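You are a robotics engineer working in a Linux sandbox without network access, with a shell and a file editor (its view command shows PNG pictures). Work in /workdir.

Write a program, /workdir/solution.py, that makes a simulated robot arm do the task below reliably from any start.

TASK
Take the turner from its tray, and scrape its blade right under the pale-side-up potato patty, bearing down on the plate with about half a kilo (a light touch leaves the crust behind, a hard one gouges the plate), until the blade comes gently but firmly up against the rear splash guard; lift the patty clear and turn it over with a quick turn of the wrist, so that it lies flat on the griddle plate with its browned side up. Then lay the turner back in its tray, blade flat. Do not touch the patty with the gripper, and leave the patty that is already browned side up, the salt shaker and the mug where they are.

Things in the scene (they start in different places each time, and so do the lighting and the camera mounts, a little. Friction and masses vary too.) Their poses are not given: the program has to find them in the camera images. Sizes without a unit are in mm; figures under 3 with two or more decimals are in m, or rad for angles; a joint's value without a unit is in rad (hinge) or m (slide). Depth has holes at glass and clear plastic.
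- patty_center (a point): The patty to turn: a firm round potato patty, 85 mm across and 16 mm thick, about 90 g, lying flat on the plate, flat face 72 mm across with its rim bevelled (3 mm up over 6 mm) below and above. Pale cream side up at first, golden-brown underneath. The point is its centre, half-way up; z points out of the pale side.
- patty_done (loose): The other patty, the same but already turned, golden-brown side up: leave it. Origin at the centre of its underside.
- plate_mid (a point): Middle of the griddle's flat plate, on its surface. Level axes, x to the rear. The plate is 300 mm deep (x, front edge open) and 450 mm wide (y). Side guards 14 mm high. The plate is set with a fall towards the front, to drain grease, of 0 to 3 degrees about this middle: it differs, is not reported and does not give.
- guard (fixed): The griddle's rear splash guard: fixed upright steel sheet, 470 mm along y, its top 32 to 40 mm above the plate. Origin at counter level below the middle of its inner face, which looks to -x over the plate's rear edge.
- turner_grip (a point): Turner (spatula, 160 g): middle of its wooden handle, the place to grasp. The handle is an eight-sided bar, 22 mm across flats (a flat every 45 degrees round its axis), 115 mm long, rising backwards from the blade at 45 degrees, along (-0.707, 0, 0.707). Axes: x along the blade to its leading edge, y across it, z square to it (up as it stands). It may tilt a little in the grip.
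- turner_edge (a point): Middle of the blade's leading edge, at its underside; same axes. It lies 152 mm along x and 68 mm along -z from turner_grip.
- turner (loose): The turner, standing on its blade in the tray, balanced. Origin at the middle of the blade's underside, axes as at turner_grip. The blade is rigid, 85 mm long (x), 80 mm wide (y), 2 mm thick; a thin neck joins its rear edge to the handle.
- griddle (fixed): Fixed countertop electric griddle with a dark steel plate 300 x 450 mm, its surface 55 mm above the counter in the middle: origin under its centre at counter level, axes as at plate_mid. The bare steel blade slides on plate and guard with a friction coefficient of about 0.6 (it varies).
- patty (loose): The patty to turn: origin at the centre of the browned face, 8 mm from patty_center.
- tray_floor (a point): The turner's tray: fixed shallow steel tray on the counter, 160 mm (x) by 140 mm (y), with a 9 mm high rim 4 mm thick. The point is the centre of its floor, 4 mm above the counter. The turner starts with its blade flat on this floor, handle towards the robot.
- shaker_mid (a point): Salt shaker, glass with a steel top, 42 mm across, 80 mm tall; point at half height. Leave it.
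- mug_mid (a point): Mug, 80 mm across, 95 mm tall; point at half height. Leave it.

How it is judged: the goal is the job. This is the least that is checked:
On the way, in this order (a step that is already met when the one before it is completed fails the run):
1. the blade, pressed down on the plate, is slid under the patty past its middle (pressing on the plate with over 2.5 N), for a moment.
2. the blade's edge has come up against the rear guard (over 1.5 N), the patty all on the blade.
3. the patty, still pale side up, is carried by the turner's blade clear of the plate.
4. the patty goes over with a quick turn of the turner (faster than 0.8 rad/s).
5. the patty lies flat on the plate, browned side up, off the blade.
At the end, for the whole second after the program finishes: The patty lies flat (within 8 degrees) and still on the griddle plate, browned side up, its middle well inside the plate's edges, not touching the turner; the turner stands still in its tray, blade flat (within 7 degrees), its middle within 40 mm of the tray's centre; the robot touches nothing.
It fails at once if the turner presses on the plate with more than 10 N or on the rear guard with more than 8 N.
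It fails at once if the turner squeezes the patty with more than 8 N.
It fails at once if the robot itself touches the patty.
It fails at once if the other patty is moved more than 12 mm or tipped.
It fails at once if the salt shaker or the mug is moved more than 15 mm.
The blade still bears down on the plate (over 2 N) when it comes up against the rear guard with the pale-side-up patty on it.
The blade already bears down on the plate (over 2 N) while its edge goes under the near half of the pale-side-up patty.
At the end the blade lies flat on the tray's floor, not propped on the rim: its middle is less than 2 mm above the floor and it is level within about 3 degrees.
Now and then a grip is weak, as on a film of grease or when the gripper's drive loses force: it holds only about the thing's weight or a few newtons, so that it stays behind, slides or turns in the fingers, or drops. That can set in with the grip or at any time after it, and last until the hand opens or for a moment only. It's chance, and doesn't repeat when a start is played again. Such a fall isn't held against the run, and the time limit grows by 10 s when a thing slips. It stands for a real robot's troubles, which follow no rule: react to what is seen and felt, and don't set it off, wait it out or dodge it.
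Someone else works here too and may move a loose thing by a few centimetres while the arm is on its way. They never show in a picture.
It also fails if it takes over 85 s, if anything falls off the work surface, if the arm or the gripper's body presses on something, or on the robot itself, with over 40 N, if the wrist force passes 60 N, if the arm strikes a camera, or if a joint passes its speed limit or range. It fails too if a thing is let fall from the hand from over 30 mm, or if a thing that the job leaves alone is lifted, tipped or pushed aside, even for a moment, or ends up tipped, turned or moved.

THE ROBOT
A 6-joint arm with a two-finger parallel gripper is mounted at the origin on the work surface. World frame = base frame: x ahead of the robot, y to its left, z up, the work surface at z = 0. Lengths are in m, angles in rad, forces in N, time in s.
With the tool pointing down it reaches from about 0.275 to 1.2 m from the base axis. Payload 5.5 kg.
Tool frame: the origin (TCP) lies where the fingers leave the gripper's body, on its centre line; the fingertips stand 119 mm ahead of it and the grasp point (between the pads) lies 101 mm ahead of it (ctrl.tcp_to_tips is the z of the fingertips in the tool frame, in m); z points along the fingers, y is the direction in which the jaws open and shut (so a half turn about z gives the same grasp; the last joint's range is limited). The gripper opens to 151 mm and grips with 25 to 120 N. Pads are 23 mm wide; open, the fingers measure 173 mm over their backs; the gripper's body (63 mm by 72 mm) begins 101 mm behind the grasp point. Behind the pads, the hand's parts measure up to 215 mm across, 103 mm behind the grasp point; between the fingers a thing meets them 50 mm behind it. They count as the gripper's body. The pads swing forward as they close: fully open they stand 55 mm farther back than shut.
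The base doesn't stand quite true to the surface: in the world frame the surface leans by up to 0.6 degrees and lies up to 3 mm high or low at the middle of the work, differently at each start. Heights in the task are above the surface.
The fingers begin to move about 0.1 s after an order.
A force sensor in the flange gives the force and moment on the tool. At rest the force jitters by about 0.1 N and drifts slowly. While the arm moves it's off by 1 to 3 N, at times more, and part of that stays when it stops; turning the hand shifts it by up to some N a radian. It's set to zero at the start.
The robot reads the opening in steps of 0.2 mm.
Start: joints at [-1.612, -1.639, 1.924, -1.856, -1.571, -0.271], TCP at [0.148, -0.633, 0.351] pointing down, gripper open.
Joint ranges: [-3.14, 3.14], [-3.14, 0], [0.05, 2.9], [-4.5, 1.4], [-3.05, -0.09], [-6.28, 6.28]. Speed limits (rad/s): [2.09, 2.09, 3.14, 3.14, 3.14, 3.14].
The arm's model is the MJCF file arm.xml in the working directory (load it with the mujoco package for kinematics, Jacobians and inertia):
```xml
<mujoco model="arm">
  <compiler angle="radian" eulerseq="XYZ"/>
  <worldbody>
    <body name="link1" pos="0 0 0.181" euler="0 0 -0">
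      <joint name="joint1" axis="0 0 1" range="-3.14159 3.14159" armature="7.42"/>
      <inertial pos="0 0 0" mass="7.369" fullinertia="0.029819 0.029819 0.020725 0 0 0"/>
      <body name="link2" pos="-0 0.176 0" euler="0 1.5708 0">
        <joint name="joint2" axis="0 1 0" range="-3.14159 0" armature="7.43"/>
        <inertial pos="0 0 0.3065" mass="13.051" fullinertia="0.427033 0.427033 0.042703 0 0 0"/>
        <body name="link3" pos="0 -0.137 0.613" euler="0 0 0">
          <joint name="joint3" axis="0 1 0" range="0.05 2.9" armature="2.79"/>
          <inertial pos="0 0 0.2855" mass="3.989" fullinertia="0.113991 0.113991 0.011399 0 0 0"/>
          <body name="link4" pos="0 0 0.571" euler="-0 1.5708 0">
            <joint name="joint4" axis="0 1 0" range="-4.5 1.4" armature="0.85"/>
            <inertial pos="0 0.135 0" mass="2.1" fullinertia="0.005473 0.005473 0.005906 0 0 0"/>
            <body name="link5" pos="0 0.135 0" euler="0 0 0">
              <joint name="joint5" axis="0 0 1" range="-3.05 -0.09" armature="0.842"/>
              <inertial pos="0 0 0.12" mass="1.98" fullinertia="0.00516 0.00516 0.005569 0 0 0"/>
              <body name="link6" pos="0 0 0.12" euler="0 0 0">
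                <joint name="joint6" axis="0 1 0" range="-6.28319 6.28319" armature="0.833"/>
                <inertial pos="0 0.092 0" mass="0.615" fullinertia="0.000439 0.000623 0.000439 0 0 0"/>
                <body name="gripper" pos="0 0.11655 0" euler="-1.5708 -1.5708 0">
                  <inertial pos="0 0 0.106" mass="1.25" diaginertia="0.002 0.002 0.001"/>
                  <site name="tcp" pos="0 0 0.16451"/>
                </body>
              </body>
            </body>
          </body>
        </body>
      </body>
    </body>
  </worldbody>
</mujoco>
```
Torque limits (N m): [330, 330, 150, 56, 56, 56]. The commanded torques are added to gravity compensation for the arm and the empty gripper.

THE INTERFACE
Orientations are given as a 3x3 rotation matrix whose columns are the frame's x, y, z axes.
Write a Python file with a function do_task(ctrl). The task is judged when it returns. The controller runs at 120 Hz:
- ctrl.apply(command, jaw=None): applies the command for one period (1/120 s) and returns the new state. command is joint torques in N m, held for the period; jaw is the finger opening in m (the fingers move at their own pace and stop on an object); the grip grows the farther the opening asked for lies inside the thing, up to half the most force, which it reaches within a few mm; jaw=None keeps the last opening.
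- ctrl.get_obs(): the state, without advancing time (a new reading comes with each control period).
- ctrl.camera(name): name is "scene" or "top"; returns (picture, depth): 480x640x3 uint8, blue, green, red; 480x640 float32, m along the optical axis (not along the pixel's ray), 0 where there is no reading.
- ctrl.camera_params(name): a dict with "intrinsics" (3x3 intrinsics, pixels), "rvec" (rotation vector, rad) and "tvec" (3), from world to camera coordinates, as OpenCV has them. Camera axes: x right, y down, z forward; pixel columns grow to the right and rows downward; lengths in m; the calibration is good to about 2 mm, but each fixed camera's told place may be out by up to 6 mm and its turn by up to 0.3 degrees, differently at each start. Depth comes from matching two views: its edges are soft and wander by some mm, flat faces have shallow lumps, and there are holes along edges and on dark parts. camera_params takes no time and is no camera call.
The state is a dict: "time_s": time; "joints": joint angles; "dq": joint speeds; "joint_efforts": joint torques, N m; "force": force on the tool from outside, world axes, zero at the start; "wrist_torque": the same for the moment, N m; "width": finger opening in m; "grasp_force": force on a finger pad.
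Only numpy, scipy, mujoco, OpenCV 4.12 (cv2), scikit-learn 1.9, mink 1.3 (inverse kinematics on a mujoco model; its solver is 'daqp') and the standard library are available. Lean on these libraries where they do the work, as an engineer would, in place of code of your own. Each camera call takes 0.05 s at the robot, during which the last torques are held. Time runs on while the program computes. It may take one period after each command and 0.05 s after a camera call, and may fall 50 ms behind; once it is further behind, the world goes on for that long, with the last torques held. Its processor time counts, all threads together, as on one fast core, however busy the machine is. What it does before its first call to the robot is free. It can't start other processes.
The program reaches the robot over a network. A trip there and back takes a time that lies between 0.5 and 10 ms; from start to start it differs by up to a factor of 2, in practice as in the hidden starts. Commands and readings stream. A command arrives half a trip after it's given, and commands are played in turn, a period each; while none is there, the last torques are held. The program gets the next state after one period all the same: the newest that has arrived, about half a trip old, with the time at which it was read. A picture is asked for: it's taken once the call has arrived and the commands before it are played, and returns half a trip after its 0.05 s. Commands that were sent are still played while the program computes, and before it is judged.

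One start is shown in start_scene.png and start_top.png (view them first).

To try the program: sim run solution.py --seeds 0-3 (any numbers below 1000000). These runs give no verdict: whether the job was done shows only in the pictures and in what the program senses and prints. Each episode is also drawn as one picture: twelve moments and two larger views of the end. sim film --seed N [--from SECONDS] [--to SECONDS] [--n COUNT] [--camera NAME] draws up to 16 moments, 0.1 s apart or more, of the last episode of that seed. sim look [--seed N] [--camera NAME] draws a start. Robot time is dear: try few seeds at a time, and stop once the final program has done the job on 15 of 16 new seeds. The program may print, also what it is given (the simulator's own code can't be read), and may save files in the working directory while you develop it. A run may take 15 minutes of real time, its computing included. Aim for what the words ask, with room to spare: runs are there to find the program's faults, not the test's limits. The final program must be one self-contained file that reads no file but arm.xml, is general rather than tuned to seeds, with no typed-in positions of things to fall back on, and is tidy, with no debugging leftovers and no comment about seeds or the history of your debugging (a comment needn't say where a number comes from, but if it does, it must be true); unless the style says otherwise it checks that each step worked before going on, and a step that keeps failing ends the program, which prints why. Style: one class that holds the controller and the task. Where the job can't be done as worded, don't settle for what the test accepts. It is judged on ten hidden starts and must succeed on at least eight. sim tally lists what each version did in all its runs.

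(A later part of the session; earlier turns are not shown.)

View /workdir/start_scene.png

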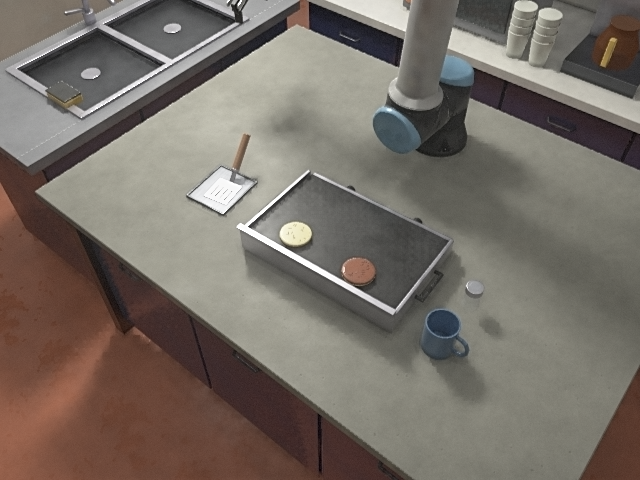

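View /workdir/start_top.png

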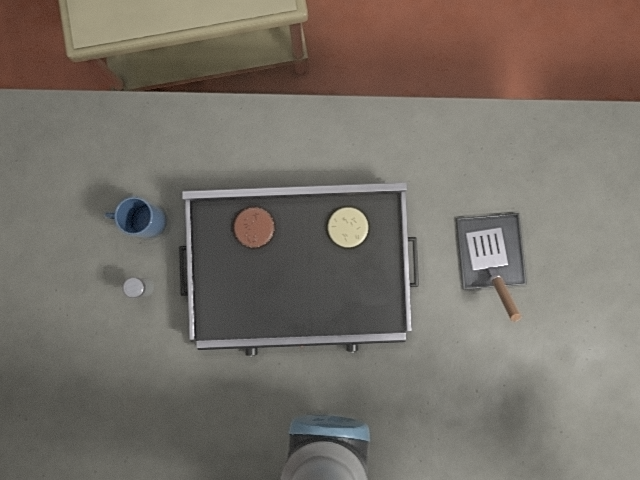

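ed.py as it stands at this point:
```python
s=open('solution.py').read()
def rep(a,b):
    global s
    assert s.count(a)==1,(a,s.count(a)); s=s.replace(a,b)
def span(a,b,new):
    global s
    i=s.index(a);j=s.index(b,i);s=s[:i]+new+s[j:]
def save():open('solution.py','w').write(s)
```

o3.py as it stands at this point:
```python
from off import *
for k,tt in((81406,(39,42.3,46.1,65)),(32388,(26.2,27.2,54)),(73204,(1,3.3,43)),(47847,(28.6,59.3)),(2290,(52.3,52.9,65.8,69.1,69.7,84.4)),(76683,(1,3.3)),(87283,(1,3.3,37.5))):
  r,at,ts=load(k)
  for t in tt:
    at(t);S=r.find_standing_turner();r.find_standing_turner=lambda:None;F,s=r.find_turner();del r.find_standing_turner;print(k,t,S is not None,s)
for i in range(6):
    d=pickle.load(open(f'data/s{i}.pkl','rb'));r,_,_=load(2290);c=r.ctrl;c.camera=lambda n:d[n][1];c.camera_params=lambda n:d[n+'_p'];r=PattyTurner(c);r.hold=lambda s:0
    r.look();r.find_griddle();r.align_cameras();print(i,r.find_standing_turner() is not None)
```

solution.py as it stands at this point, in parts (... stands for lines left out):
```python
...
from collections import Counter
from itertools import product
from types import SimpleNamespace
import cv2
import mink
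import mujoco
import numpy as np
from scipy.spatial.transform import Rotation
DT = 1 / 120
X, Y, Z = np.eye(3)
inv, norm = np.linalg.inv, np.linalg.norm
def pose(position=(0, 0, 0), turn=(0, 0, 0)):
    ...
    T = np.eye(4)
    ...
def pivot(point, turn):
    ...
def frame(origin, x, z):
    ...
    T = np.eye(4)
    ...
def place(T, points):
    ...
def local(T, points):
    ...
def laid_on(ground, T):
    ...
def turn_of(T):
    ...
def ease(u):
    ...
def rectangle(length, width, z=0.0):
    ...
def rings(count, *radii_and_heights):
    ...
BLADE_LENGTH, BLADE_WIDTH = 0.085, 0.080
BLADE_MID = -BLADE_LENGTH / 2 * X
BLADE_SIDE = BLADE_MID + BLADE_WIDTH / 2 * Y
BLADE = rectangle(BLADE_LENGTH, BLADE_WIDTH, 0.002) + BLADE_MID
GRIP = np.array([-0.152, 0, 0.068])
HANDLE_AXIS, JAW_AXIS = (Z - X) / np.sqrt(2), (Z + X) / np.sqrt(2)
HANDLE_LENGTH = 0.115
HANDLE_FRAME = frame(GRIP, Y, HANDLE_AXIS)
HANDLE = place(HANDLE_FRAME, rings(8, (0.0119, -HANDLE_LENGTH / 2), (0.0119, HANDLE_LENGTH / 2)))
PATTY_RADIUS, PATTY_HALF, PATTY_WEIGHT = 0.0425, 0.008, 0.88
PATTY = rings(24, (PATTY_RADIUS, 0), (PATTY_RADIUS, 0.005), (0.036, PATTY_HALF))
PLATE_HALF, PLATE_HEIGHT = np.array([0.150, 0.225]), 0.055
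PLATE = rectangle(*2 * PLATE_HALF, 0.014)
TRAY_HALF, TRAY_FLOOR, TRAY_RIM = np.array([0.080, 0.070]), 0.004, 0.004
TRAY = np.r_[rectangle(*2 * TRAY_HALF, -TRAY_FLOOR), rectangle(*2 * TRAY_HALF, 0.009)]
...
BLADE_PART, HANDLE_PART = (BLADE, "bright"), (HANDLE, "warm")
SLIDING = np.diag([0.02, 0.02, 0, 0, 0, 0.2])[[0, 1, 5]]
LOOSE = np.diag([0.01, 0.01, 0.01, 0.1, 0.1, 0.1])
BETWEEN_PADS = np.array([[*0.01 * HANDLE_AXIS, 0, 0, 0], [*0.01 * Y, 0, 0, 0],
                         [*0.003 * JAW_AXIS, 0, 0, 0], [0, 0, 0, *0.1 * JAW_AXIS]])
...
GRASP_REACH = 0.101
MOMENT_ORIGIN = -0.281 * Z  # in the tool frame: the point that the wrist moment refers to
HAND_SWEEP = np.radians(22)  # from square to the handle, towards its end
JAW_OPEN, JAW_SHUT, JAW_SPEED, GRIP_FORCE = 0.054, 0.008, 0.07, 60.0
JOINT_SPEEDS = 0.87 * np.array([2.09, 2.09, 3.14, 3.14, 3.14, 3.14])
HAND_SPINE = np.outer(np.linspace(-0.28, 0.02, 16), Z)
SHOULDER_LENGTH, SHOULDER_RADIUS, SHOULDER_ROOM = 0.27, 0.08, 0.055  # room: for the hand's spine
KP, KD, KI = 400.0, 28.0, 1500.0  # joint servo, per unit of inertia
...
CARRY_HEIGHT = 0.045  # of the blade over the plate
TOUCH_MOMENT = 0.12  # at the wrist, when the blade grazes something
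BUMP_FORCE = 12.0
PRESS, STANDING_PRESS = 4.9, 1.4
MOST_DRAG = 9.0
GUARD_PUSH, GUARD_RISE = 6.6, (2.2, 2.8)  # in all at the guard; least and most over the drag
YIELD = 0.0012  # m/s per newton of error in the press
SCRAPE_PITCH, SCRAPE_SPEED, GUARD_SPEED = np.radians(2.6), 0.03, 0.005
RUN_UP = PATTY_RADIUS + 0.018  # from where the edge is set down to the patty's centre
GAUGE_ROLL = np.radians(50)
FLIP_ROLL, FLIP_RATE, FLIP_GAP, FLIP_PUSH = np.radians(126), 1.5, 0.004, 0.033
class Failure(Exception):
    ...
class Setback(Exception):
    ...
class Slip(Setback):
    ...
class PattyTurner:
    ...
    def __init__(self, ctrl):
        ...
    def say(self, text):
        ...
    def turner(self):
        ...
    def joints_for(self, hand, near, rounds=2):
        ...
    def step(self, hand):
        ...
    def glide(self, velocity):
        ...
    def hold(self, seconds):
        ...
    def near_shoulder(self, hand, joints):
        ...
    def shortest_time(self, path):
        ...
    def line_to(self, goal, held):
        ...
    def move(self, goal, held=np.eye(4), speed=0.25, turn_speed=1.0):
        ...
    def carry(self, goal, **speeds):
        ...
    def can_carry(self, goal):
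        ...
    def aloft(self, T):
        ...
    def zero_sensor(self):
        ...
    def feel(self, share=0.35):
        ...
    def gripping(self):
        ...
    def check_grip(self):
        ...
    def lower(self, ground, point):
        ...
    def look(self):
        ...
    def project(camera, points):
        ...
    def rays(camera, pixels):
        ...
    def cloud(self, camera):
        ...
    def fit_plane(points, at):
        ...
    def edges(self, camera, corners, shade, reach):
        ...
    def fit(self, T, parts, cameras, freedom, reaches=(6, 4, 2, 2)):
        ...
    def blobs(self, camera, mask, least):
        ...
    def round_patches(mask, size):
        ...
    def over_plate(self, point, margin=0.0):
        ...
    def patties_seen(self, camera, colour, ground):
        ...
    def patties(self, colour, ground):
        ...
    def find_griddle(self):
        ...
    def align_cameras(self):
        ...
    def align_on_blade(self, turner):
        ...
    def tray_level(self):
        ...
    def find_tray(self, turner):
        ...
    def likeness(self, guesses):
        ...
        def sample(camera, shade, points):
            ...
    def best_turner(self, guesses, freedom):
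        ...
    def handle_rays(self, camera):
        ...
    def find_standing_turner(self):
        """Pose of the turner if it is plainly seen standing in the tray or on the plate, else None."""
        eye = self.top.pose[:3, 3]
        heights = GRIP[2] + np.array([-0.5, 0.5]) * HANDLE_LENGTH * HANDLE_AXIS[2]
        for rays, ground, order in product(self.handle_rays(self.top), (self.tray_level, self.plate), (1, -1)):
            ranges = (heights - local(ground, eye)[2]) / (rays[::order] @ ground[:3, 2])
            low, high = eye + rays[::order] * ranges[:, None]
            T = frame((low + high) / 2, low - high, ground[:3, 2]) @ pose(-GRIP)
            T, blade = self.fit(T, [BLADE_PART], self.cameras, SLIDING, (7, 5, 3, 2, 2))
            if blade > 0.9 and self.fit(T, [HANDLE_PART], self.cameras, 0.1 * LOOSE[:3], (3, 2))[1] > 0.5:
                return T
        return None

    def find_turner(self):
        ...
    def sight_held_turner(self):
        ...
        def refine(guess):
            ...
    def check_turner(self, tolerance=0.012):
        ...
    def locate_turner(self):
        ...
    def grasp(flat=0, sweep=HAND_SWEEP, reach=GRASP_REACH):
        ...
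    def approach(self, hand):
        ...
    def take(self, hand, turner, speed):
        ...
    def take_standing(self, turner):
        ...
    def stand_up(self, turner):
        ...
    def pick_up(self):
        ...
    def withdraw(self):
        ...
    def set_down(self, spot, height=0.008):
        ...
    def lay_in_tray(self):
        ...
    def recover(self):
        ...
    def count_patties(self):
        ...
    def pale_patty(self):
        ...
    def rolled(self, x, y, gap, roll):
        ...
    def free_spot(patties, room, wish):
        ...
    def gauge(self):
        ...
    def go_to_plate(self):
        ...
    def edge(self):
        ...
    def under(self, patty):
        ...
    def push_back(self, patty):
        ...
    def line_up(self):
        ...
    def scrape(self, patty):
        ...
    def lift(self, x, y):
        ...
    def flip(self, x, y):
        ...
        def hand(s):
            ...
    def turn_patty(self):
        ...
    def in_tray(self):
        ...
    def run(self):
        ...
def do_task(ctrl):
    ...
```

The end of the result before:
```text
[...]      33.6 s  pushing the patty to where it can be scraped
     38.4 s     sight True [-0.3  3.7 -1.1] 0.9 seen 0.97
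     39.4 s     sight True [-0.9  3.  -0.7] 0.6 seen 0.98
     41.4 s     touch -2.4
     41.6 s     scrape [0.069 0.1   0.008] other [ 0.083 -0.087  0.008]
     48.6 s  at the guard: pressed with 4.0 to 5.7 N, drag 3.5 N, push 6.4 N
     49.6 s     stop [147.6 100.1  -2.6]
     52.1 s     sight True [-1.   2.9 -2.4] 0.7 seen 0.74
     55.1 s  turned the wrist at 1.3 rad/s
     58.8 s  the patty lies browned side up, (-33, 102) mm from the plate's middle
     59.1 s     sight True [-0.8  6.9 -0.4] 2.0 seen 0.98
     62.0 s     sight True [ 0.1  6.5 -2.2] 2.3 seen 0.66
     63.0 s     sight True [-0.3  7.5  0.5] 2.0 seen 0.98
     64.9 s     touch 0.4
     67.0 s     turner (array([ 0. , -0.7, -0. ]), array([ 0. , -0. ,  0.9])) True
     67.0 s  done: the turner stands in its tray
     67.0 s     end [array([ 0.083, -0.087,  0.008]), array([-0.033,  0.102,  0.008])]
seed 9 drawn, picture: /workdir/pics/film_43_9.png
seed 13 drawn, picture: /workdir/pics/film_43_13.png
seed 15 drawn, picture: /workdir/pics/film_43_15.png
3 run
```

```bash
cd /workdir; python - <<'E'
from ed import *
rep("""        for rays, ground, order in product(self.handle_rays(self.top), (self.tray_level, self.plate), (1, -1)):
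""","""        grounds = self.tray_level, self.plate
        for yaw, rays, ground, order in product((0, -0.1, 0.1), self.handle_rays(self.top), grounds, (1, -1)):
            self.hold(DT)
""")
rep("ground[:3, 2]) @ pose(-GRIP)","ground[:3, 2]) @ pose(turn=yaw * Z) @ pose(-GRIP)")
save()
E
python o3.py | paste - - - -; cat solution.py; awk 'length>120' solution.py
```

```text
81406 39 False False	81406 42.3 True True		
"""Turn the pale-side-up patty on the griddle with the turner, then put the turner back.

Poses are 4x4 matrices. The turner's pose is that of the middle of its leading edge.
The hand takes the handle from the right, jaws on its upper and lower flats: the jaws
then bear the scraping moment, and the hand swings up and over as the blade rolls left.
"""
from collections import Counter
from itertools import product
from types import SimpleNamespace

import cv2
import mink
import mujoco
import numpy as np
from scipy.spatial.transform import Rotation

DT = 1 / 120
X, Y, Z = np.eye(3)
inv, norm = np.linalg.inv, np.linalg.norm


def pose(position=(0, 0, 0), turn=(0, 0, 0)):
    """Pose from a position and a rotation vector."""
    T = np.eye(4)
    T[:3, :3] = cv2.Rodrigues(np.array(turn, float))[0]
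    T[:3, 3] = position
    return T


def pivot(point, turn):
    """A turn about a point."""
    return pose(point, turn) @ pose(-point)


def frame(origin, x, z):
    """Pose with the given z axis, and its x axis as near to x as can be."""
    z = z / norm(z)
    y = np.cross(z, x)
    y = y / norm(y)
    T = np.eye(4)
    T[:3] = np.c_[np.cross(y, z), y, z, origin]
    return T


def place(T, points):
    return np.asarray(points) @ T[:3, :3].T + T[:3, 3]


def local(T, points):
    return (np.asarray(points) - T[:3, 3]) @ T[:3, :3]


def laid_on(ground, T):
    """The pose T dropped flat onto the xy plane of the pose ground."""
    return frame(place(ground, local(ground, T[:3, 3]) * (1, 1, 0)), T[:3, 0], ground[:3, 2])


def turn_of(T):
    return Rotation.from_matrix(T[:3, :3]).as_rotvec()


def ease(u):
    """Minimum-jerk step from 0 to 1."""
    u = np.clip(u, 0, 1)
    return u ** 3 * (10 - 15 * u + 6 * u * u)


def rectangle(length, width, z=0.0):
    return np.array([[a * length / 2, b * width / 2, z]
                     for a, b in ((1, 1), (-1, 1), (-1, -1), (1, -1))])


def rings(count, *radii_and_heights):
    angles = (np.arange(count) + 0.5) * 2 * np.pi / count
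    return np.array([[r * np.cos(a), r * np.sin(a), z]
                     for r, z in radii_and_heights for a in angles])


# The things.
BLADE_LENGTH, BLADE_WIDTH = 0.085, 0.080
BLADE_MID = -BLADE_LENGTH / 2 * X
BLADE_SIDE = BLADE_MID + BLADE_WIDTH / 2 * Y
BLADE = rectangle(BLADE_LENGTH, BLADE_WIDTH, 0.002) + BLADE_MID
GRIP = np.array([-0.152, 0, 0.068])
HANDLE_AXIS, JAW_AXIS = (Z - X) / np.sqrt(2), (Z + X) / np.sqrt(2)
HANDLE_LENGTH = 0.115
HANDLE_FRAME = frame(GRIP, Y, HANDLE_AXIS)
HANDLE = place(HANDLE_FRAME, rings(8, (0.0119, -HANDLE_LENGTH / 2), (0.0119, HANDLE_LENGTH / 2)))
PATTY_RADIUS, PATTY_HALF, PATTY_WEIGHT = 0.0425, 0.008, 0.88
PATTY = rings(24, (PATTY_RADIUS, 0), (PATTY_RADIUS, 0.005), (0.036, PATTY_HALF))
PLATE_HALF, PLATE_HEIGHT = np.array([0.150, 0.225]), 0.055
PLATE = rectangle(*2 * PLATE_HALF, 0.014)
TRAY_HALF, TRAY_FLOOR, TRAY_RIM = np.array([0.080, 0.070]), 0.004, 0.004
TRAY = np.r_[rectangle(*2 * TRAY_HALF, -TRAY_FLOOR), rectangle(*2 * TRAY_HALF, 0.009)]

# Outlines with the map they show in, and twists by which a guessed pose may be out.
BLADE_PART, HANDLE_PART = (BLADE, "bright"), (HANDLE, "warm")
SLIDING = np.diag([0.02, 0.02, 0, 0, 0, 0.2])[[0, 1, 5]]
LOOSE = np.diag([0.01, 0.01, 0.01, 0.1, 0.1, 0.1])
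BETWEEN_PADS = np.array([[*0.01 * HANDLE_AXIS, 0, 0, 0], [*0.01 * Y, 0, 0, 0],
                         [*0.003 * JAW_AXIS, 0, 0, 0], [0, 0, 0, *0.1 * JAW_AXIS]])

# The hand.
GRASP_REACH = 0.101
MOMENT_ORIGIN = -0.281 * Z  # in the tool frame: the point that the wrist moment refers to
HAND_SWEEP = np.radians(22)  # from square to the handle, towards its end
JAW_OPEN, JAW_SHUT, JAW_SPEED, GRIP_FORCE = 0.054, 0.008, 0.07, 60.0
JOINT_SPEEDS = 0.87 * np.array([2.09, 2.09, 3.14, 3.14, 3.14, 3.14])
HAND_SPINE = np.outer(np.linspace(-0.28, 0.02, 16), Z)
SHOULDER_LENGTH, SHOULDER_RADIUS, SHOULDER_ROOM = 0.27, 0.08, 0.055  # room: for the hand's spine
KP, KD, KI = 400.0, 28.0, 1500.0  # joint servo, per unit of inertia

# The job.
CARRY_HEIGHT = 0.045  # of the blade over the plate
TOUCH_MOMENT = 0.12  # at the wrist, when the blade grazes something
BUMP_FORCE = 12.0
PRESS, STANDING_PRESS = 4.9, 1.4
MOST_DRAG = 9.0
GUARD_PUSH, GUARD_RISE = 6.6, (2.2, 2.8)  # in all at the guard; least and most over the drag
YIELD = 0.0012  # m/s per newton of error in the press
SCRAPE_PITCH, SCRAPE_SPEED, GUARD_SPEED = np.radians(2.6), 0.03, 0.005
RUN_UP = PATTY_RADIUS + 0.018  # from where the edge is set down to the patty's centre
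GAUGE_ROLL = np.radians(50)
FLIP_ROLL, FLIP_RATE, FLIP_GAP, FLIP_PUSH = np.radians(126), 1.5, 0.004, 0.033


class Failure(Exception):
    """The job cannot go on."""


class Setback(Exception):
    """A step did not work and can be tried again."""


class Slip(Setback):
    """The turner is no longer held as it should be."""


class PattyTurner:
    """The arm's controller, its sight and the task."""

    def __init__(self, ctrl):
        cv2.setNumThreads(1)
        self.ctrl = ctrl
        self.model = mujoco.MjModel.from_xml_path("arm.xml")
        self.model.opt.gravity[:] = 0  # the robot compensates it
        self.model.opt.disableflags |= mujoco.mjtDisableBit.mjDSBL_CONSTRAINT
        self.data = mujoco.MjData(self.model)
        self.ik = mink.Configuration(self.model)
        self.ik_task = mink.FrameTask("tcp", "site", position_cost=1.0, orientation_cost=0.3)
        self.cameras = []
        for name in ("top", "scene"):
            told = ctrl.camera_params(name)
            self.cameras.append(SimpleNamespace(
                name=name, K=np.array(told["intrinsics"]),
                pose=inv(pose(np.ravel(told["tvec"]), np.ravel(told["rvec"])))))
        self.top, self.scene = self.cameras

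        self.obs = ctrl.get_obs()
        self.refs = [np.array(self.obs["joints"])] * 4
        self.integral, self.steady_torque, self.wrench, self.tare = np.zeros((4, 6))
        self.ik.update(self.refs[0])
        self.target = self.home = self.ik.get_transform_frame_to_world("tcp", "site").as_matrix()
        self.velocity = np.zeros(3)
        self.jaw = JAW_OPEN

        self.counter = self.plate = self.tray = self.other_patty = None
        self.in_hand = self.as_grasped = None  # the turner in the tool frame: now, and at first
        self.level_gap = self.rolled_gap = None  # the blade's reckoned height when it touches
        self.scraped = self.turned = False

    def say(self, text):
        print(f"{self.obs['time_s']:5.1f} s  {text}")

    # ------------------------------------------------------------------ motion

    @property
    def turner(self):
        return self.target @ self.in_hand

    def joints_for(self, hand, near, rounds=2):
        self.ik.update(near)
        self.ik_task.set_target(mink.SE3.from_matrix(hand))
        for _ in range(rounds):
            step = mink.solve_ik(self.ik, [self.ik_task], 1.0, "daqp", damping=1e-6, limits=[])
            self.ik.integrate_inplace(step, min(1.0, 0.3 / (np.abs(step).max() + 1e-9)))
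        return self.ik.q

    def step(self, hand):
        """One control period towards a hand pose: inverse dynamics plus PID."""
        self.target = hand
        self.refs = self.refs[1:] + [self.joints_for(hand, self.refs[-1])]
        older, old, now, ahead = self.refs
        # Readings are late, so they are compared with an earlier reference than is fed forward.
        error = old - self.obs["joints"]
        speed_error = (now - older) / (2 * DT) - self.obs["dq"]
        self.integral = np.clip(self.integral + KI * error * DT, -5, 5)
        wanted = (ahead - 2 * now + old) / DT ** 2 + KP * error + KD * speed_error + self.integral
        self.data.qpos[:], self.data.qvel[:], self.data.qacc[:] = now, (ahead - old) / (2 * DT), wanted
        mujoco.mj_inverse(self.model, self.data)
        torque = self.data.qfrc_inverse.copy()
        self.steady_torque += 0.2 * (torque - self.steady_torque)
        self.obs = self.ctrl.apply(torque, self.jaw)
        self.wrench += 0.35 * (np.r_[self.obs["force"], self.obs["wrist_torque"]] - self.wrench)

    def glide(self, velocity):
        """One control period of translation, at a smoothed velocity."""
        self.velocity += 0.25 * (velocity - self.velocity)
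        self.step(pose(self.velocity * DT) @ self.target)

    def hold(self, seconds):
        """Stand still; returns the mean force and moment."""
        readings = []
        for _ in range(round(seconds / DT)):
            self.glide(0)
            readings.append(self.wrench.copy())
        return np.mean(readings, axis=0)

    def near_shoulder(self, hand, joints):
        """Whether the hand comes close to the shoulder's housing, which juts out from the base."""
        x, y, z = local(pose(self.model.body("link1").pos, joints[0] * Z), place(hand, HAND_SPINE)).T
        outside = np.maximum([y - SHOULDER_LENGTH, np.hypot(x, z) - SHOULDER_RADIUS], 0)
        return norm(outside, axis=0).min() < SHOULDER_ROOM

    def shortest_time(self, path):
        """Seconds that the joints need for path(0..1) at an even pace; inf if it is out of reach."""
        joints = [self.refs[-1]]
        for s in np.linspace(0, 1, 17)[1:]:
            hand = path(s)
            joints.append(self.joints_for(hand, joints[-1], 3))
            if self.near_shoulder(hand, joints[-1]):
                return np.inf
        low, high = self.model.jnt_range.T
        steps = np.abs(np.diff(joints, axis=0))
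        if steps.max() > 0.6 or np.any((joints[1:] < low + 0.03) | (joints[1:] > high - 0.03)):
            return np.inf
        return len(steps) * (steps / JOINT_SPEEDS).max()

    def line_to(self, goal, held):
        """The hand's path that takes the frame 'held', fixed to it, straight to a goal."""
        start = self.target @ held
        way = inv(start) @ goal
        turn, to_hand = turn_of(way), inv(held)
        return lambda s: start @ pose(s * way[:3, 3], s * turn) @ to_hand

    def move(self, goal, held=np.eye(4), speed=0.25, turn_speed=1.0):
        """Take a frame fixed to the hand straight to a goal, at the given mean speeds."""
        way, path = inv(self.target @ held) @ goal, self.line_to(goal, held)
        seconds = max(0.4 + norm(way[:3, 3]) / speed, 0.4 + norm(turn_of(way)) / turn_speed,
                      1.9 * self.shortest_time(path))
        if np.isinf(seconds):
            raise Failure("the arm cannot reach where it has to go")
        usual = self.wrench[:3].copy()
        for s in ease(np.linspace(0, 1, round(seconds / DT))):
            before = self.target[:3, 3]
            self.step(path(s))
            usual += 3 * DT * (self.wrench[:3] - usual)
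            if norm(bump := self.wrench[:3] - usual) > BUMP_FORCE:
                self.velocity = (self.target[:3, 3] - before) / DT
                for _ in range(60):
                    self.glide(0.04 * bump / norm(bump))
                self.hold(0.2)
                raise (Setback if self.in_hand is None else Slip)("ran into something")

    def carry(self, goal, **speeds):
        """Move the turner to a pose, the blade's left side on a straight line."""
        self.move(goal @ pose(BLADE_SIDE), self.in_hand @ pose(BLADE_SIDE), **speeds)

    def can_carry(self, goal):
        """Whether the turner can be taken to a pose, with a little to spare towards the base."""
        return np.isfinite(self.shortest_time(self.line_to(pose(-0.01 * X) @ goal, self.in_hand)))

    def aloft(self, T):
        """The turner's pose T, raised until the whole of it is at carrying height."""
        lowest = place(T, np.r_[BLADE, HANDLE])[:, 2].min()
        return pose(max(0, self.plate[2, 3] + CARRY_HEIGHT - lowest) * Z) @ T

    # ------------------------------------------------------------------- touch

    def zero_sensor(self):
        self.hold(0.08)
        self.tare = self.hold(0.2)

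    def feel(self, share=0.35):
        """Forces on the blade's edge: up from the plate, and back from the guard.

        The hand reaches in from the side, so both also show in the wrist moment, which is
        much steadier than the force reading; share is the weight given to the latter.
        """
        axes = self.plate[:3, :3]
        force, moment = (self.wrench - self.tare).reshape(2, 3) @ axes
        lever = (self.turner[:3, 3] - place(self.target, MOMENT_ORIGIN)) @ axes
        return share * np.array([force[2], -force[0]]) + (1 - share) * moment[[0, 2]] / lever[1]

    def gripping(self):
        return 0.014 < self.obs["width"] < 0.032

    def check_grip(self):
        if not self.gripping():
            raise Slip("the handle is not between the fingers")
        if self.obs["grasp_force"] < 0.93 * GRIP_FORCE:
            raise Slip(f"the grip has weakened to {self.obs['grasp_force']:.0f} N")

    def lower(self, ground, point):
        """Lower the turner until a point of it meets the ground, as told by the wrist moment.

        Returns the point's reckoned height then, or None if it met nothing firm.
        """
        self.zero_sensor()
        speed = 0.0
        while (height := local(ground, place(self.turner, point))[2]) > -0.012:
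            felt = self.wrench - self.tare
            if norm(felt[3:]) > TOUCH_MOMENT or felt[2] > 3:
                break
            speed = min(speed + 0.05 * DT, 0.01)
            self.glide(-speed * Z)
        else:
            height = None
        self.hold(0.1)
        return height

    # ------------------------------------------------------------------- sight

    def look(self):
        """Take a picture with each camera, and make maps in which the things stand out."""
        for camera in self.cameras:
            self.hold(0.1)
            self.obs = self.ctrl.apply(self.steady_torque.copy(), self.jaw)
            picture, camera.depth = self.ctrl.camera(camera.name)
            blue, green, red = cv2.split(cv2.GaussianBlur(picture.astype(np.float32), (0, 0), 0.7))
            camera.bright = np.log(blue + green + red + 30)
            camera.dark = -camera.bright
            camera.warm = (red - blue) / 80
            camera.saturation = (red - blue) / (red + 15)
            camera.yellowness = (green - blue) / np.maximum(red - blue, 1)
            camera.pale = ((camera.saturation > 0.12) & (camera.yellowness > 0.62)).astype(np.uint8)
            camera.brown = ((camera.saturation > 0.2) & (camera.yellowness < 0.6)).astype(np.uint8)

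    @staticmethod
    def project(camera, points):
        rays = local(camera.pose, points) @ camera.K.T
        return rays[..., :2] / rays[..., 2:]

    @staticmethod
    def rays(camera, pixels):
        pixels = np.atleast_2d(pixels)
        return np.c_[pixels, np.ones(len(pixels))] @ (camera.pose[:3, :3] @ inv(camera.K)).T
< truncated lines 349-710 >
...           if not self.gripping():
                raise Slip("the handle is not between the fingers")
            self.carry(goal)
        self.set_down(spot, height=0.02)

    def pick_up(self):
        turner, standing = self.locate_turner()
        (self.take_standing if standing else self.stand_up)(turner)

    def withdraw(self):
        self.jaw, self.in_hand = JAW_OPEN, None
        self.hold(0.35)
        self.move(self.target @ pose(-0.06 * Z), speed=0.15)

    def set_down(self, spot, height=0.008):
        """Stand the turner on its blade at a pose, by feel, and let go of it."""
        self.carry(pose(height * Z) @ spot, speed=0.12)
        self.lower(spot, BLADE_MID)
        for tick in range(round(0.7 / DT)):
            if tick * DT > 0.3:
                self.jaw += JAW_SPEED * DT
            self.glide(YIELD * (self.feel(1.0)[0] - STANDING_PRESS) * Z)
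        self.withdraw()

    def lay_in_tray(self):
        spot = self.tray @ pose(-BLADE_MID)
        stops = [pose(0.025 * Z) @ spot]
        if norm(local(spot, self.turner[:3, 3])[:2]) > 0.035:
            self.carry(self.aloft(self.turner), speed=0.15)
            stops.insert(0, self.aloft(spot))
        for stop in stops:
            self.carry(stop)
            if not (self.gripping() and self.sight_held_turner()):
                raise Slip("the turner was lost on the way to the tray")
        self.set_down(spot)

    def recover(self):
        """After a slip, stand the turner on the plate or in the tray, to take it afresh."""
        self.hold(0.1)
        if not (self.gripping() and self.sight_held_turner()):
            self.withdraw()
            return
        spot = laid_on(self.plate, self.turner @ pose(BLADE_MID))
        free = self.over_plate(spot[:3, 3], 0.045) and norm(local(self.plate, spot[:3, 3]) - self.other_patty) > 0.105
        spot = spot @ pose(-BLADE_MID)
        if free and not self.turned and self.can_carry(spot):
            self.set_down(spot)
        else:
            self.lay_in_tray()

    # --------------------------------------------------------------- the patty

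    def count_patties(self):
        """Note how the patties lie in the last pictures; returns the pale one's centre, if it is seen."""
        pale, browned = (self.patties(colour, self.plate) for colour in ("pale", "brown"))
        if pale and len(browned) == 1:
            self.other_patty = browned[0]
        self.turned = len(browned) == 2 and not pale
        if self.turned:
            x, y, _ = 1e3 * max(browned, key=lambda patty: norm(patty - self.other_patty))
            self.say(f"the patty lies browned side up, ({x:.0f}, {y:.0f}) mm from the plate's middle")
        return pale[0] if pale else None

    def pale_patty(self):
        patty = self.count_patties()
        if patty is None:
            raise Setback("no patty is to be seen lying pale side up")
        return patty

    def rolled(self, x, y, gap, roll):
        """The turner rolled to the left about its blade's left side, that at (x, y, gap) on the plate."""
        return self.plate @ pose((x, y, gap), -roll * X) @ pose(-BLADE_SIDE)

    @staticmethod
    def free_spot(patties, room, wish):
        """A place (x, y) near 'wish' for the blade's left side, with room to the left of it."""
        spots = np.array(list(product(np.arange(-0.06, 0.031, 0.005), np.arange(-0.11, 0.046, 0.005))))
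        clear = np.full(len(spots), 0.035)
        for patty in patties:
            nearest = np.clip(patty[:2], spots - (BLADE_LENGTH / 2, BLADE_WIDTH), spots + (BLADE_LENGTH / 2, room))
            clear = np.minimum(clear, norm(nearest - patty[:2], axis=1) - PATTY_RADIUS)
        return spots[np.argmax(clear - 0.05 * norm(spots - wish, axis=1))]

    def gauge(self):
        """Touch the plate with the rolled blade: the cameras cannot tell this height well enough."""
        x, y = local(self.plate, place(self.turner, BLADE_SIDE))[:2]
        self.carry(self.rolled(x, y, 0.013, GAUGE_ROLL))
        gap = self.lower(self.plate, BLADE_SIDE)
        self.carry(self.rolled(x, y, 0.025, 0))
        self.check_turner(0.003)
        if gap is None:
            raise Slip("the turner gave way when it was rolled onto the plate")
        self.rolled_gap = gap

    def go_to_plate(self):
        x, y = self.free_spot([self.pale_patty(), self.other_patty], 0.02, (-0.04, 0))
        self.carry(self.aloft(self.turner), speed=0.15)
        self.check_grip()
        self.carry(self.aloft(self.rolled(x, y, 0, 0)))
        self.check_turner()
        if self.rolled_gap is None:
            self.gauge()

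    def edge(self):
        return local(self.plate, self.turner[:3, 3])

    def under(self, patty):
        """Whether the blade is already under the patty."""
        offset = self.edge() - patty
        return -PATTY_RADIUS < offset[0] < 0.07 and abs(offset[1]) < 0.03 and offset[2] < 0.008

    def push_back(self, patty):
        """Push a patty that lies too near the robot towards the rear, the hand swung outwards."""
        for yaw in (0.15, 0.3, 0.45, 0.6):
            behind = self.plate @ pose((*patty[:2], 0.006), yaw * Z) @ pose(-RUN_UP * X, SCRAPE_PITCH * Y)
            if self.can_carry(pose(0.019 * Z) @ behind):
                break
        else:
            raise Failure("the pale patty lies too near the robot")
        self.say("pushing the patty to where it can be scraped")
        self.carry(pose(0.019 * Z) @ behind)
        self.carry(behind, speed=0.1)
        way = self.plate[:3, :3] @ (1, np.tan(yaw / 2), 0)
        self.carry(pose((0.09 - patty[0]) * way) @ behind, speed=0.07)
        self.carry(pose(0.019 * Z - 0.03 * way) @ self.turner, speed=0.1)

    def line_up(self):
        """Set the blade's edge on the plate just before the pale patty; returns the patty's centre."""
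        patty = self.pale_patty()
        if not self.under(patty) and (self.rolled_gap is None or not self.over_plate(self.turner[:3, 3])):
            self.go_to_plate()
            patty = self.pale_patty()
        for _ in range(4):
            start = self.edge()[:2] if self.under(patty) else patty[:2] - (RUN_UP, 0)
            goal = self.plate @ pose((*start, 0.006), SCRAPE_PITCH * Y)
            if norm(self.turner[:3, 3] - goal[:3, 3]) > 0.012:
                if self.edge()[2] < 0.02:
                    self.carry(pose((0.025 - self.edge()[2]) * Z) @ self.turner)
                if self.can_carry(pose(0.019 * Z) @ goal):
                    self.carry(pose(0.019 * Z) @ goal)
                else:
                    self.push_back(patty)
                self.check_turner(0.005)
                if norm(self.pale_patty() - patty) > 0.004:
                    patty = self.pale_patty()
                    continue
            self.carry(goal, speed=0.1)
            self.level_gap = self.lower(self.plate, np.zeros(3))
            if self.level_gap is None:
                raise Slip("the blade did not meet the plate")
            self.look()
            earlier, patty = patty, self.pale_patty()
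            if self.under(patty) or norm(patty - earlier) < 0.004:
                return patty
            self.carry(pose(0.006 * Z) @ self.turner)
        raise Setback("the pale patty does not keep still")

    def scrape(self, patty):
        """Bear down on the plate, and slide the blade under the patty and up against the guard."""
        if abs(self.edge()[1] - self.other_patty[1]) < 2 * PATTY_RADIUS + 0.004:
            raise Failure("the browned patty lies between the pale one and the guard")
        near_guard = PLATE_HALF[0] - 0.009
        rims = patty[0] + np.array([-PATTY_RADIUS, PATTY_RADIUS])
        zeroed_with = PATTY_WEIGHT * np.interp(self.edge()[0], rims, (0, 1))
        presses, drags, firm = [], [], 0
        try:
            for _ in range(round((7 + (near_guard - self.edge()[0]) / SCRAPE_SPEED) / DT)):
                self.check_grip()
                x, _, height = self.edge()
                if height < self.level_gap - 0.0055:
                    raise Slip("the handle gives way under the press")
                press, push = self.feel()
                drag = np.median(drags[-40:]) if drags else 0.0
                # The patty loads the blade without the wrist feeling it: with its weight,
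                # and with more when its rim rubs on the guard, which shows as high drag.
                load = PATTY_WEIGHT + np.clip(drag - 4, 0, 1.2)
                press += load * np.interp(x, rims, (0, 1)) - zeroed_with
                if x < near_guard or len(drags) < 20:
                    speed = min(GUARD_SPEED + 3 * max(0, near_guard - x), 0.012 * (MOST_DRAG - push))
                    if self.velocity @ self.plate[:3, 0] > GUARD_SPEED / 2:
                        presses.append(press)
                        drags.append(push)
                else:
                    limit = drag + np.clip(GUARD_PUSH - drag, *GUARD_RISE)
                    speed = min(GUARD_SPEED, 0.002 * (limit - push))
                    firm += push > limit - 0.4
                if firm * DT > 0.4:
                    self.say(f"at the guard: pressed with {min(presses):.1f} to {max(presses):.1f} N, "
                             f"drag {drag:.1f} N, push {push:.1f} N")
                    return
                speed = min(speed, SCRAPE_SPEED * np.interp(press, (PRESS - 1.2, PRESS - 0.5), (0, 1)))
                self.glide(self.plate[:3, :3] @ (speed, 0, YIELD * (press - PRESS)))
            raise Setback("the blade did not come up against the guard")
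        finally:
            self.hold(0.05)
            self.carry(self.plate @ pose((-0.003, 0, 0.0025)) @ inv(self.plate) @ self.turner)
            self.carry(self.plate @ pose((-0.017, 0, 0.004)) @ inv(self.plate) @ self.turner, speed=0.1)

    def lift(self, x, y):
        """Lift the patty clear, see that it is on the blade, and carry it to where it is to be turned."""
        self.carry(self.plate @ pose((*self.edge()[:2], 0.028)), speed=0.06)
        self.carry(self.rolled(x, y, 0.028, 0), speed=0.15)
        self.check_turner(0.0035)
        if not any(norm((patty - BLADE_MID)[:2]) < 0.015 for patty in self.patties("pale", self.turner)):
            # Let it slide off, to be scraped up afresh.
            self.carry(self.rolled(x, y + 0.05, 0.028, 0), speed=0.1)
            for side in (y + 0.05, y - 0.03):
                self.carry(self.rolled(x, side, self.rolled_gap + 0.008, GAUGE_ROLL), speed=0.1)
            self.carry(self.rolled(x, y - 0.02, 0.028, 0))
            self.scraped = False
            self.check_turner()
            raise Setback("the patty is not squarely on the blade")

    def flip(self, x, y):
        """Roll the blade quickly about its left side, close over the plate, and push the patty over."""
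        handle = HANDLE - BLADE_SIDE

        def hand(s):
            roll = s * FLIP_ROLL
            gap = FLIP_GAP + self.level_gap + (self.rolled_gap - self.level_gap) * np.sin(roll) / np.sin(GAUGE_ROLL)
            # Rising a little while it pushes, the blade does not wedge the patty's foot into the plate.
            gap += 0.0015 * np.logaddexp(0, (roll - 0.95) / 0.1)
            # Past upright the handle swings below the blade's side: rise smoothly to keep it clear.
            dip = (handle[:, 1] * np.sin(roll) - handle[:, 2] * np.cos(roll) - 0.012) / 0.01
            gap += 0.01 * np.logaddexp.reduce(np.r_[0, dip[8:]])
            return self.rolled(x, y + FLIP_PUSH * ease((s - 0.45) / 0.6), gap, roll) @ inv(self.in_hand)

        self.move(hand(0), speed=0.06)
        self.check_grip()
        cruise, ramp = max(FLIP_ROLL / FLIP_RATE, self.shortest_time(hand)), 0.4
        if FLIP_ROLL / cruise < 0.9:
            raise Failure("the arm cannot turn quickly enough here")
        times = np.arange(0, cruise + ramp + DT, DT)
        progress = np.cumsum(ease(times / ramp) * ease((cruise + ramp - times) / ramp))
        for s in progress / progress[-1]:
            self.step(hand(s))
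        self.say(f"turned the wrist at {FLIP_ROLL / cruise:.1f} rad/s")
        self.carry(self.aloft(self.rolled(x, y - 0.01, 0.05, 0)), turn_speed=1.2)

    def turn_patty(self):
        if self.count_patties() is None and not self.turned:
            # The turner may hide the patty, or prop it up.
            self.carry(self.aloft(self.turner), speed=0.06)
            self.carry(self.aloft(self.tray))
            self.check_turner()
        if self.turned:
            return
        patty = self.line_up()
        if not (self.scraped and self.under(patty)):
            self.scraped = False
            self.scrape(patty)
            self.scraped = True
        spot = self.free_spot([self.other_patty], 0.16, (0.01, -0.09 if self.other_patty[1] > 0 else 0.01))
        self.lift(*spot)
        self.flip(*spot)
        self.scraped = False
        for _ in range(4):  # it may need a moment to settle
            self.look()
            if self.count_patties() is not None or self.turned:
                break
        self.check_turner()
        if not self.turned:
            raise Setback("the patty did not go over")

    # ----------------------------------------------------------------- the job

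    def in_tray(self):
        """Whether the turner is seen standing in the tray, its blade inside the rim."""
        turner, standing = self.locate_turner()
        corners = local(self.tray, place(turner, BLADE))[:, :2]
        return standing and np.all(np.abs(corners) < TRAY_HALF - TRAY_RIM - 0.003) and norm(corners.mean(axis=0)) < 0.03

    def run(self):
        self.look()
        self.find_griddle()
        self.align_cameras()
        turner, _ = self.locate_turner()
        self.align_on_blade(turner)
        self.tray = self.find_tray(turner)
        tries, slipped = Counter(), False
        while True:
            if slipped:
                action = self.recover
            elif self.in_hand is not None:
                action = self.lay_in_tray if self.turned else self.turn_patty
            elif self.turned and self.in_tray():
                self.say("done: the turner stands in its tray")
                return
            else:
                action = self.pick_up
            tries[action] += 1
            if tries[action] > 5:
                raise Failure(f"the step '{action.__name__}' keeps failing")
            try:
                action()
                slipped = False
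            except Setback as setback:
                self.say(setback)
                slipped = isinstance(setback, Slip)


def do_task(ctrl):
    job = PattyTurner(ctrl)
    try:
        job.run()
    except Failure as failure:
        job.say(f"giving up: {failure}")
    job.hold(0.2)
Traceback (most recent call last):
  File "/workdir/o3.py", line 5, in <module>
    at(t);S=r.find_standing_turner();r.find_standing_turner=lambda:None;F,s=r.find_turner();del r.find_standing_turner;print(k,t,S is not None,s)
    ~~^^^
  File "/workdir/off.py", line 15, in at
    def at(t):c.t=t;r.look();r.target=fk(L['rows'][np.searchsorted(L['rows'][:,0],t),1:7])
                                         ~~~~~~~~~^^^^^^^^^^^^^^^^^^^^^^^^^^^^^^^^^^^^^^^
IndexError: index 4905 is out of bounds for axis 0 with size 4905
```

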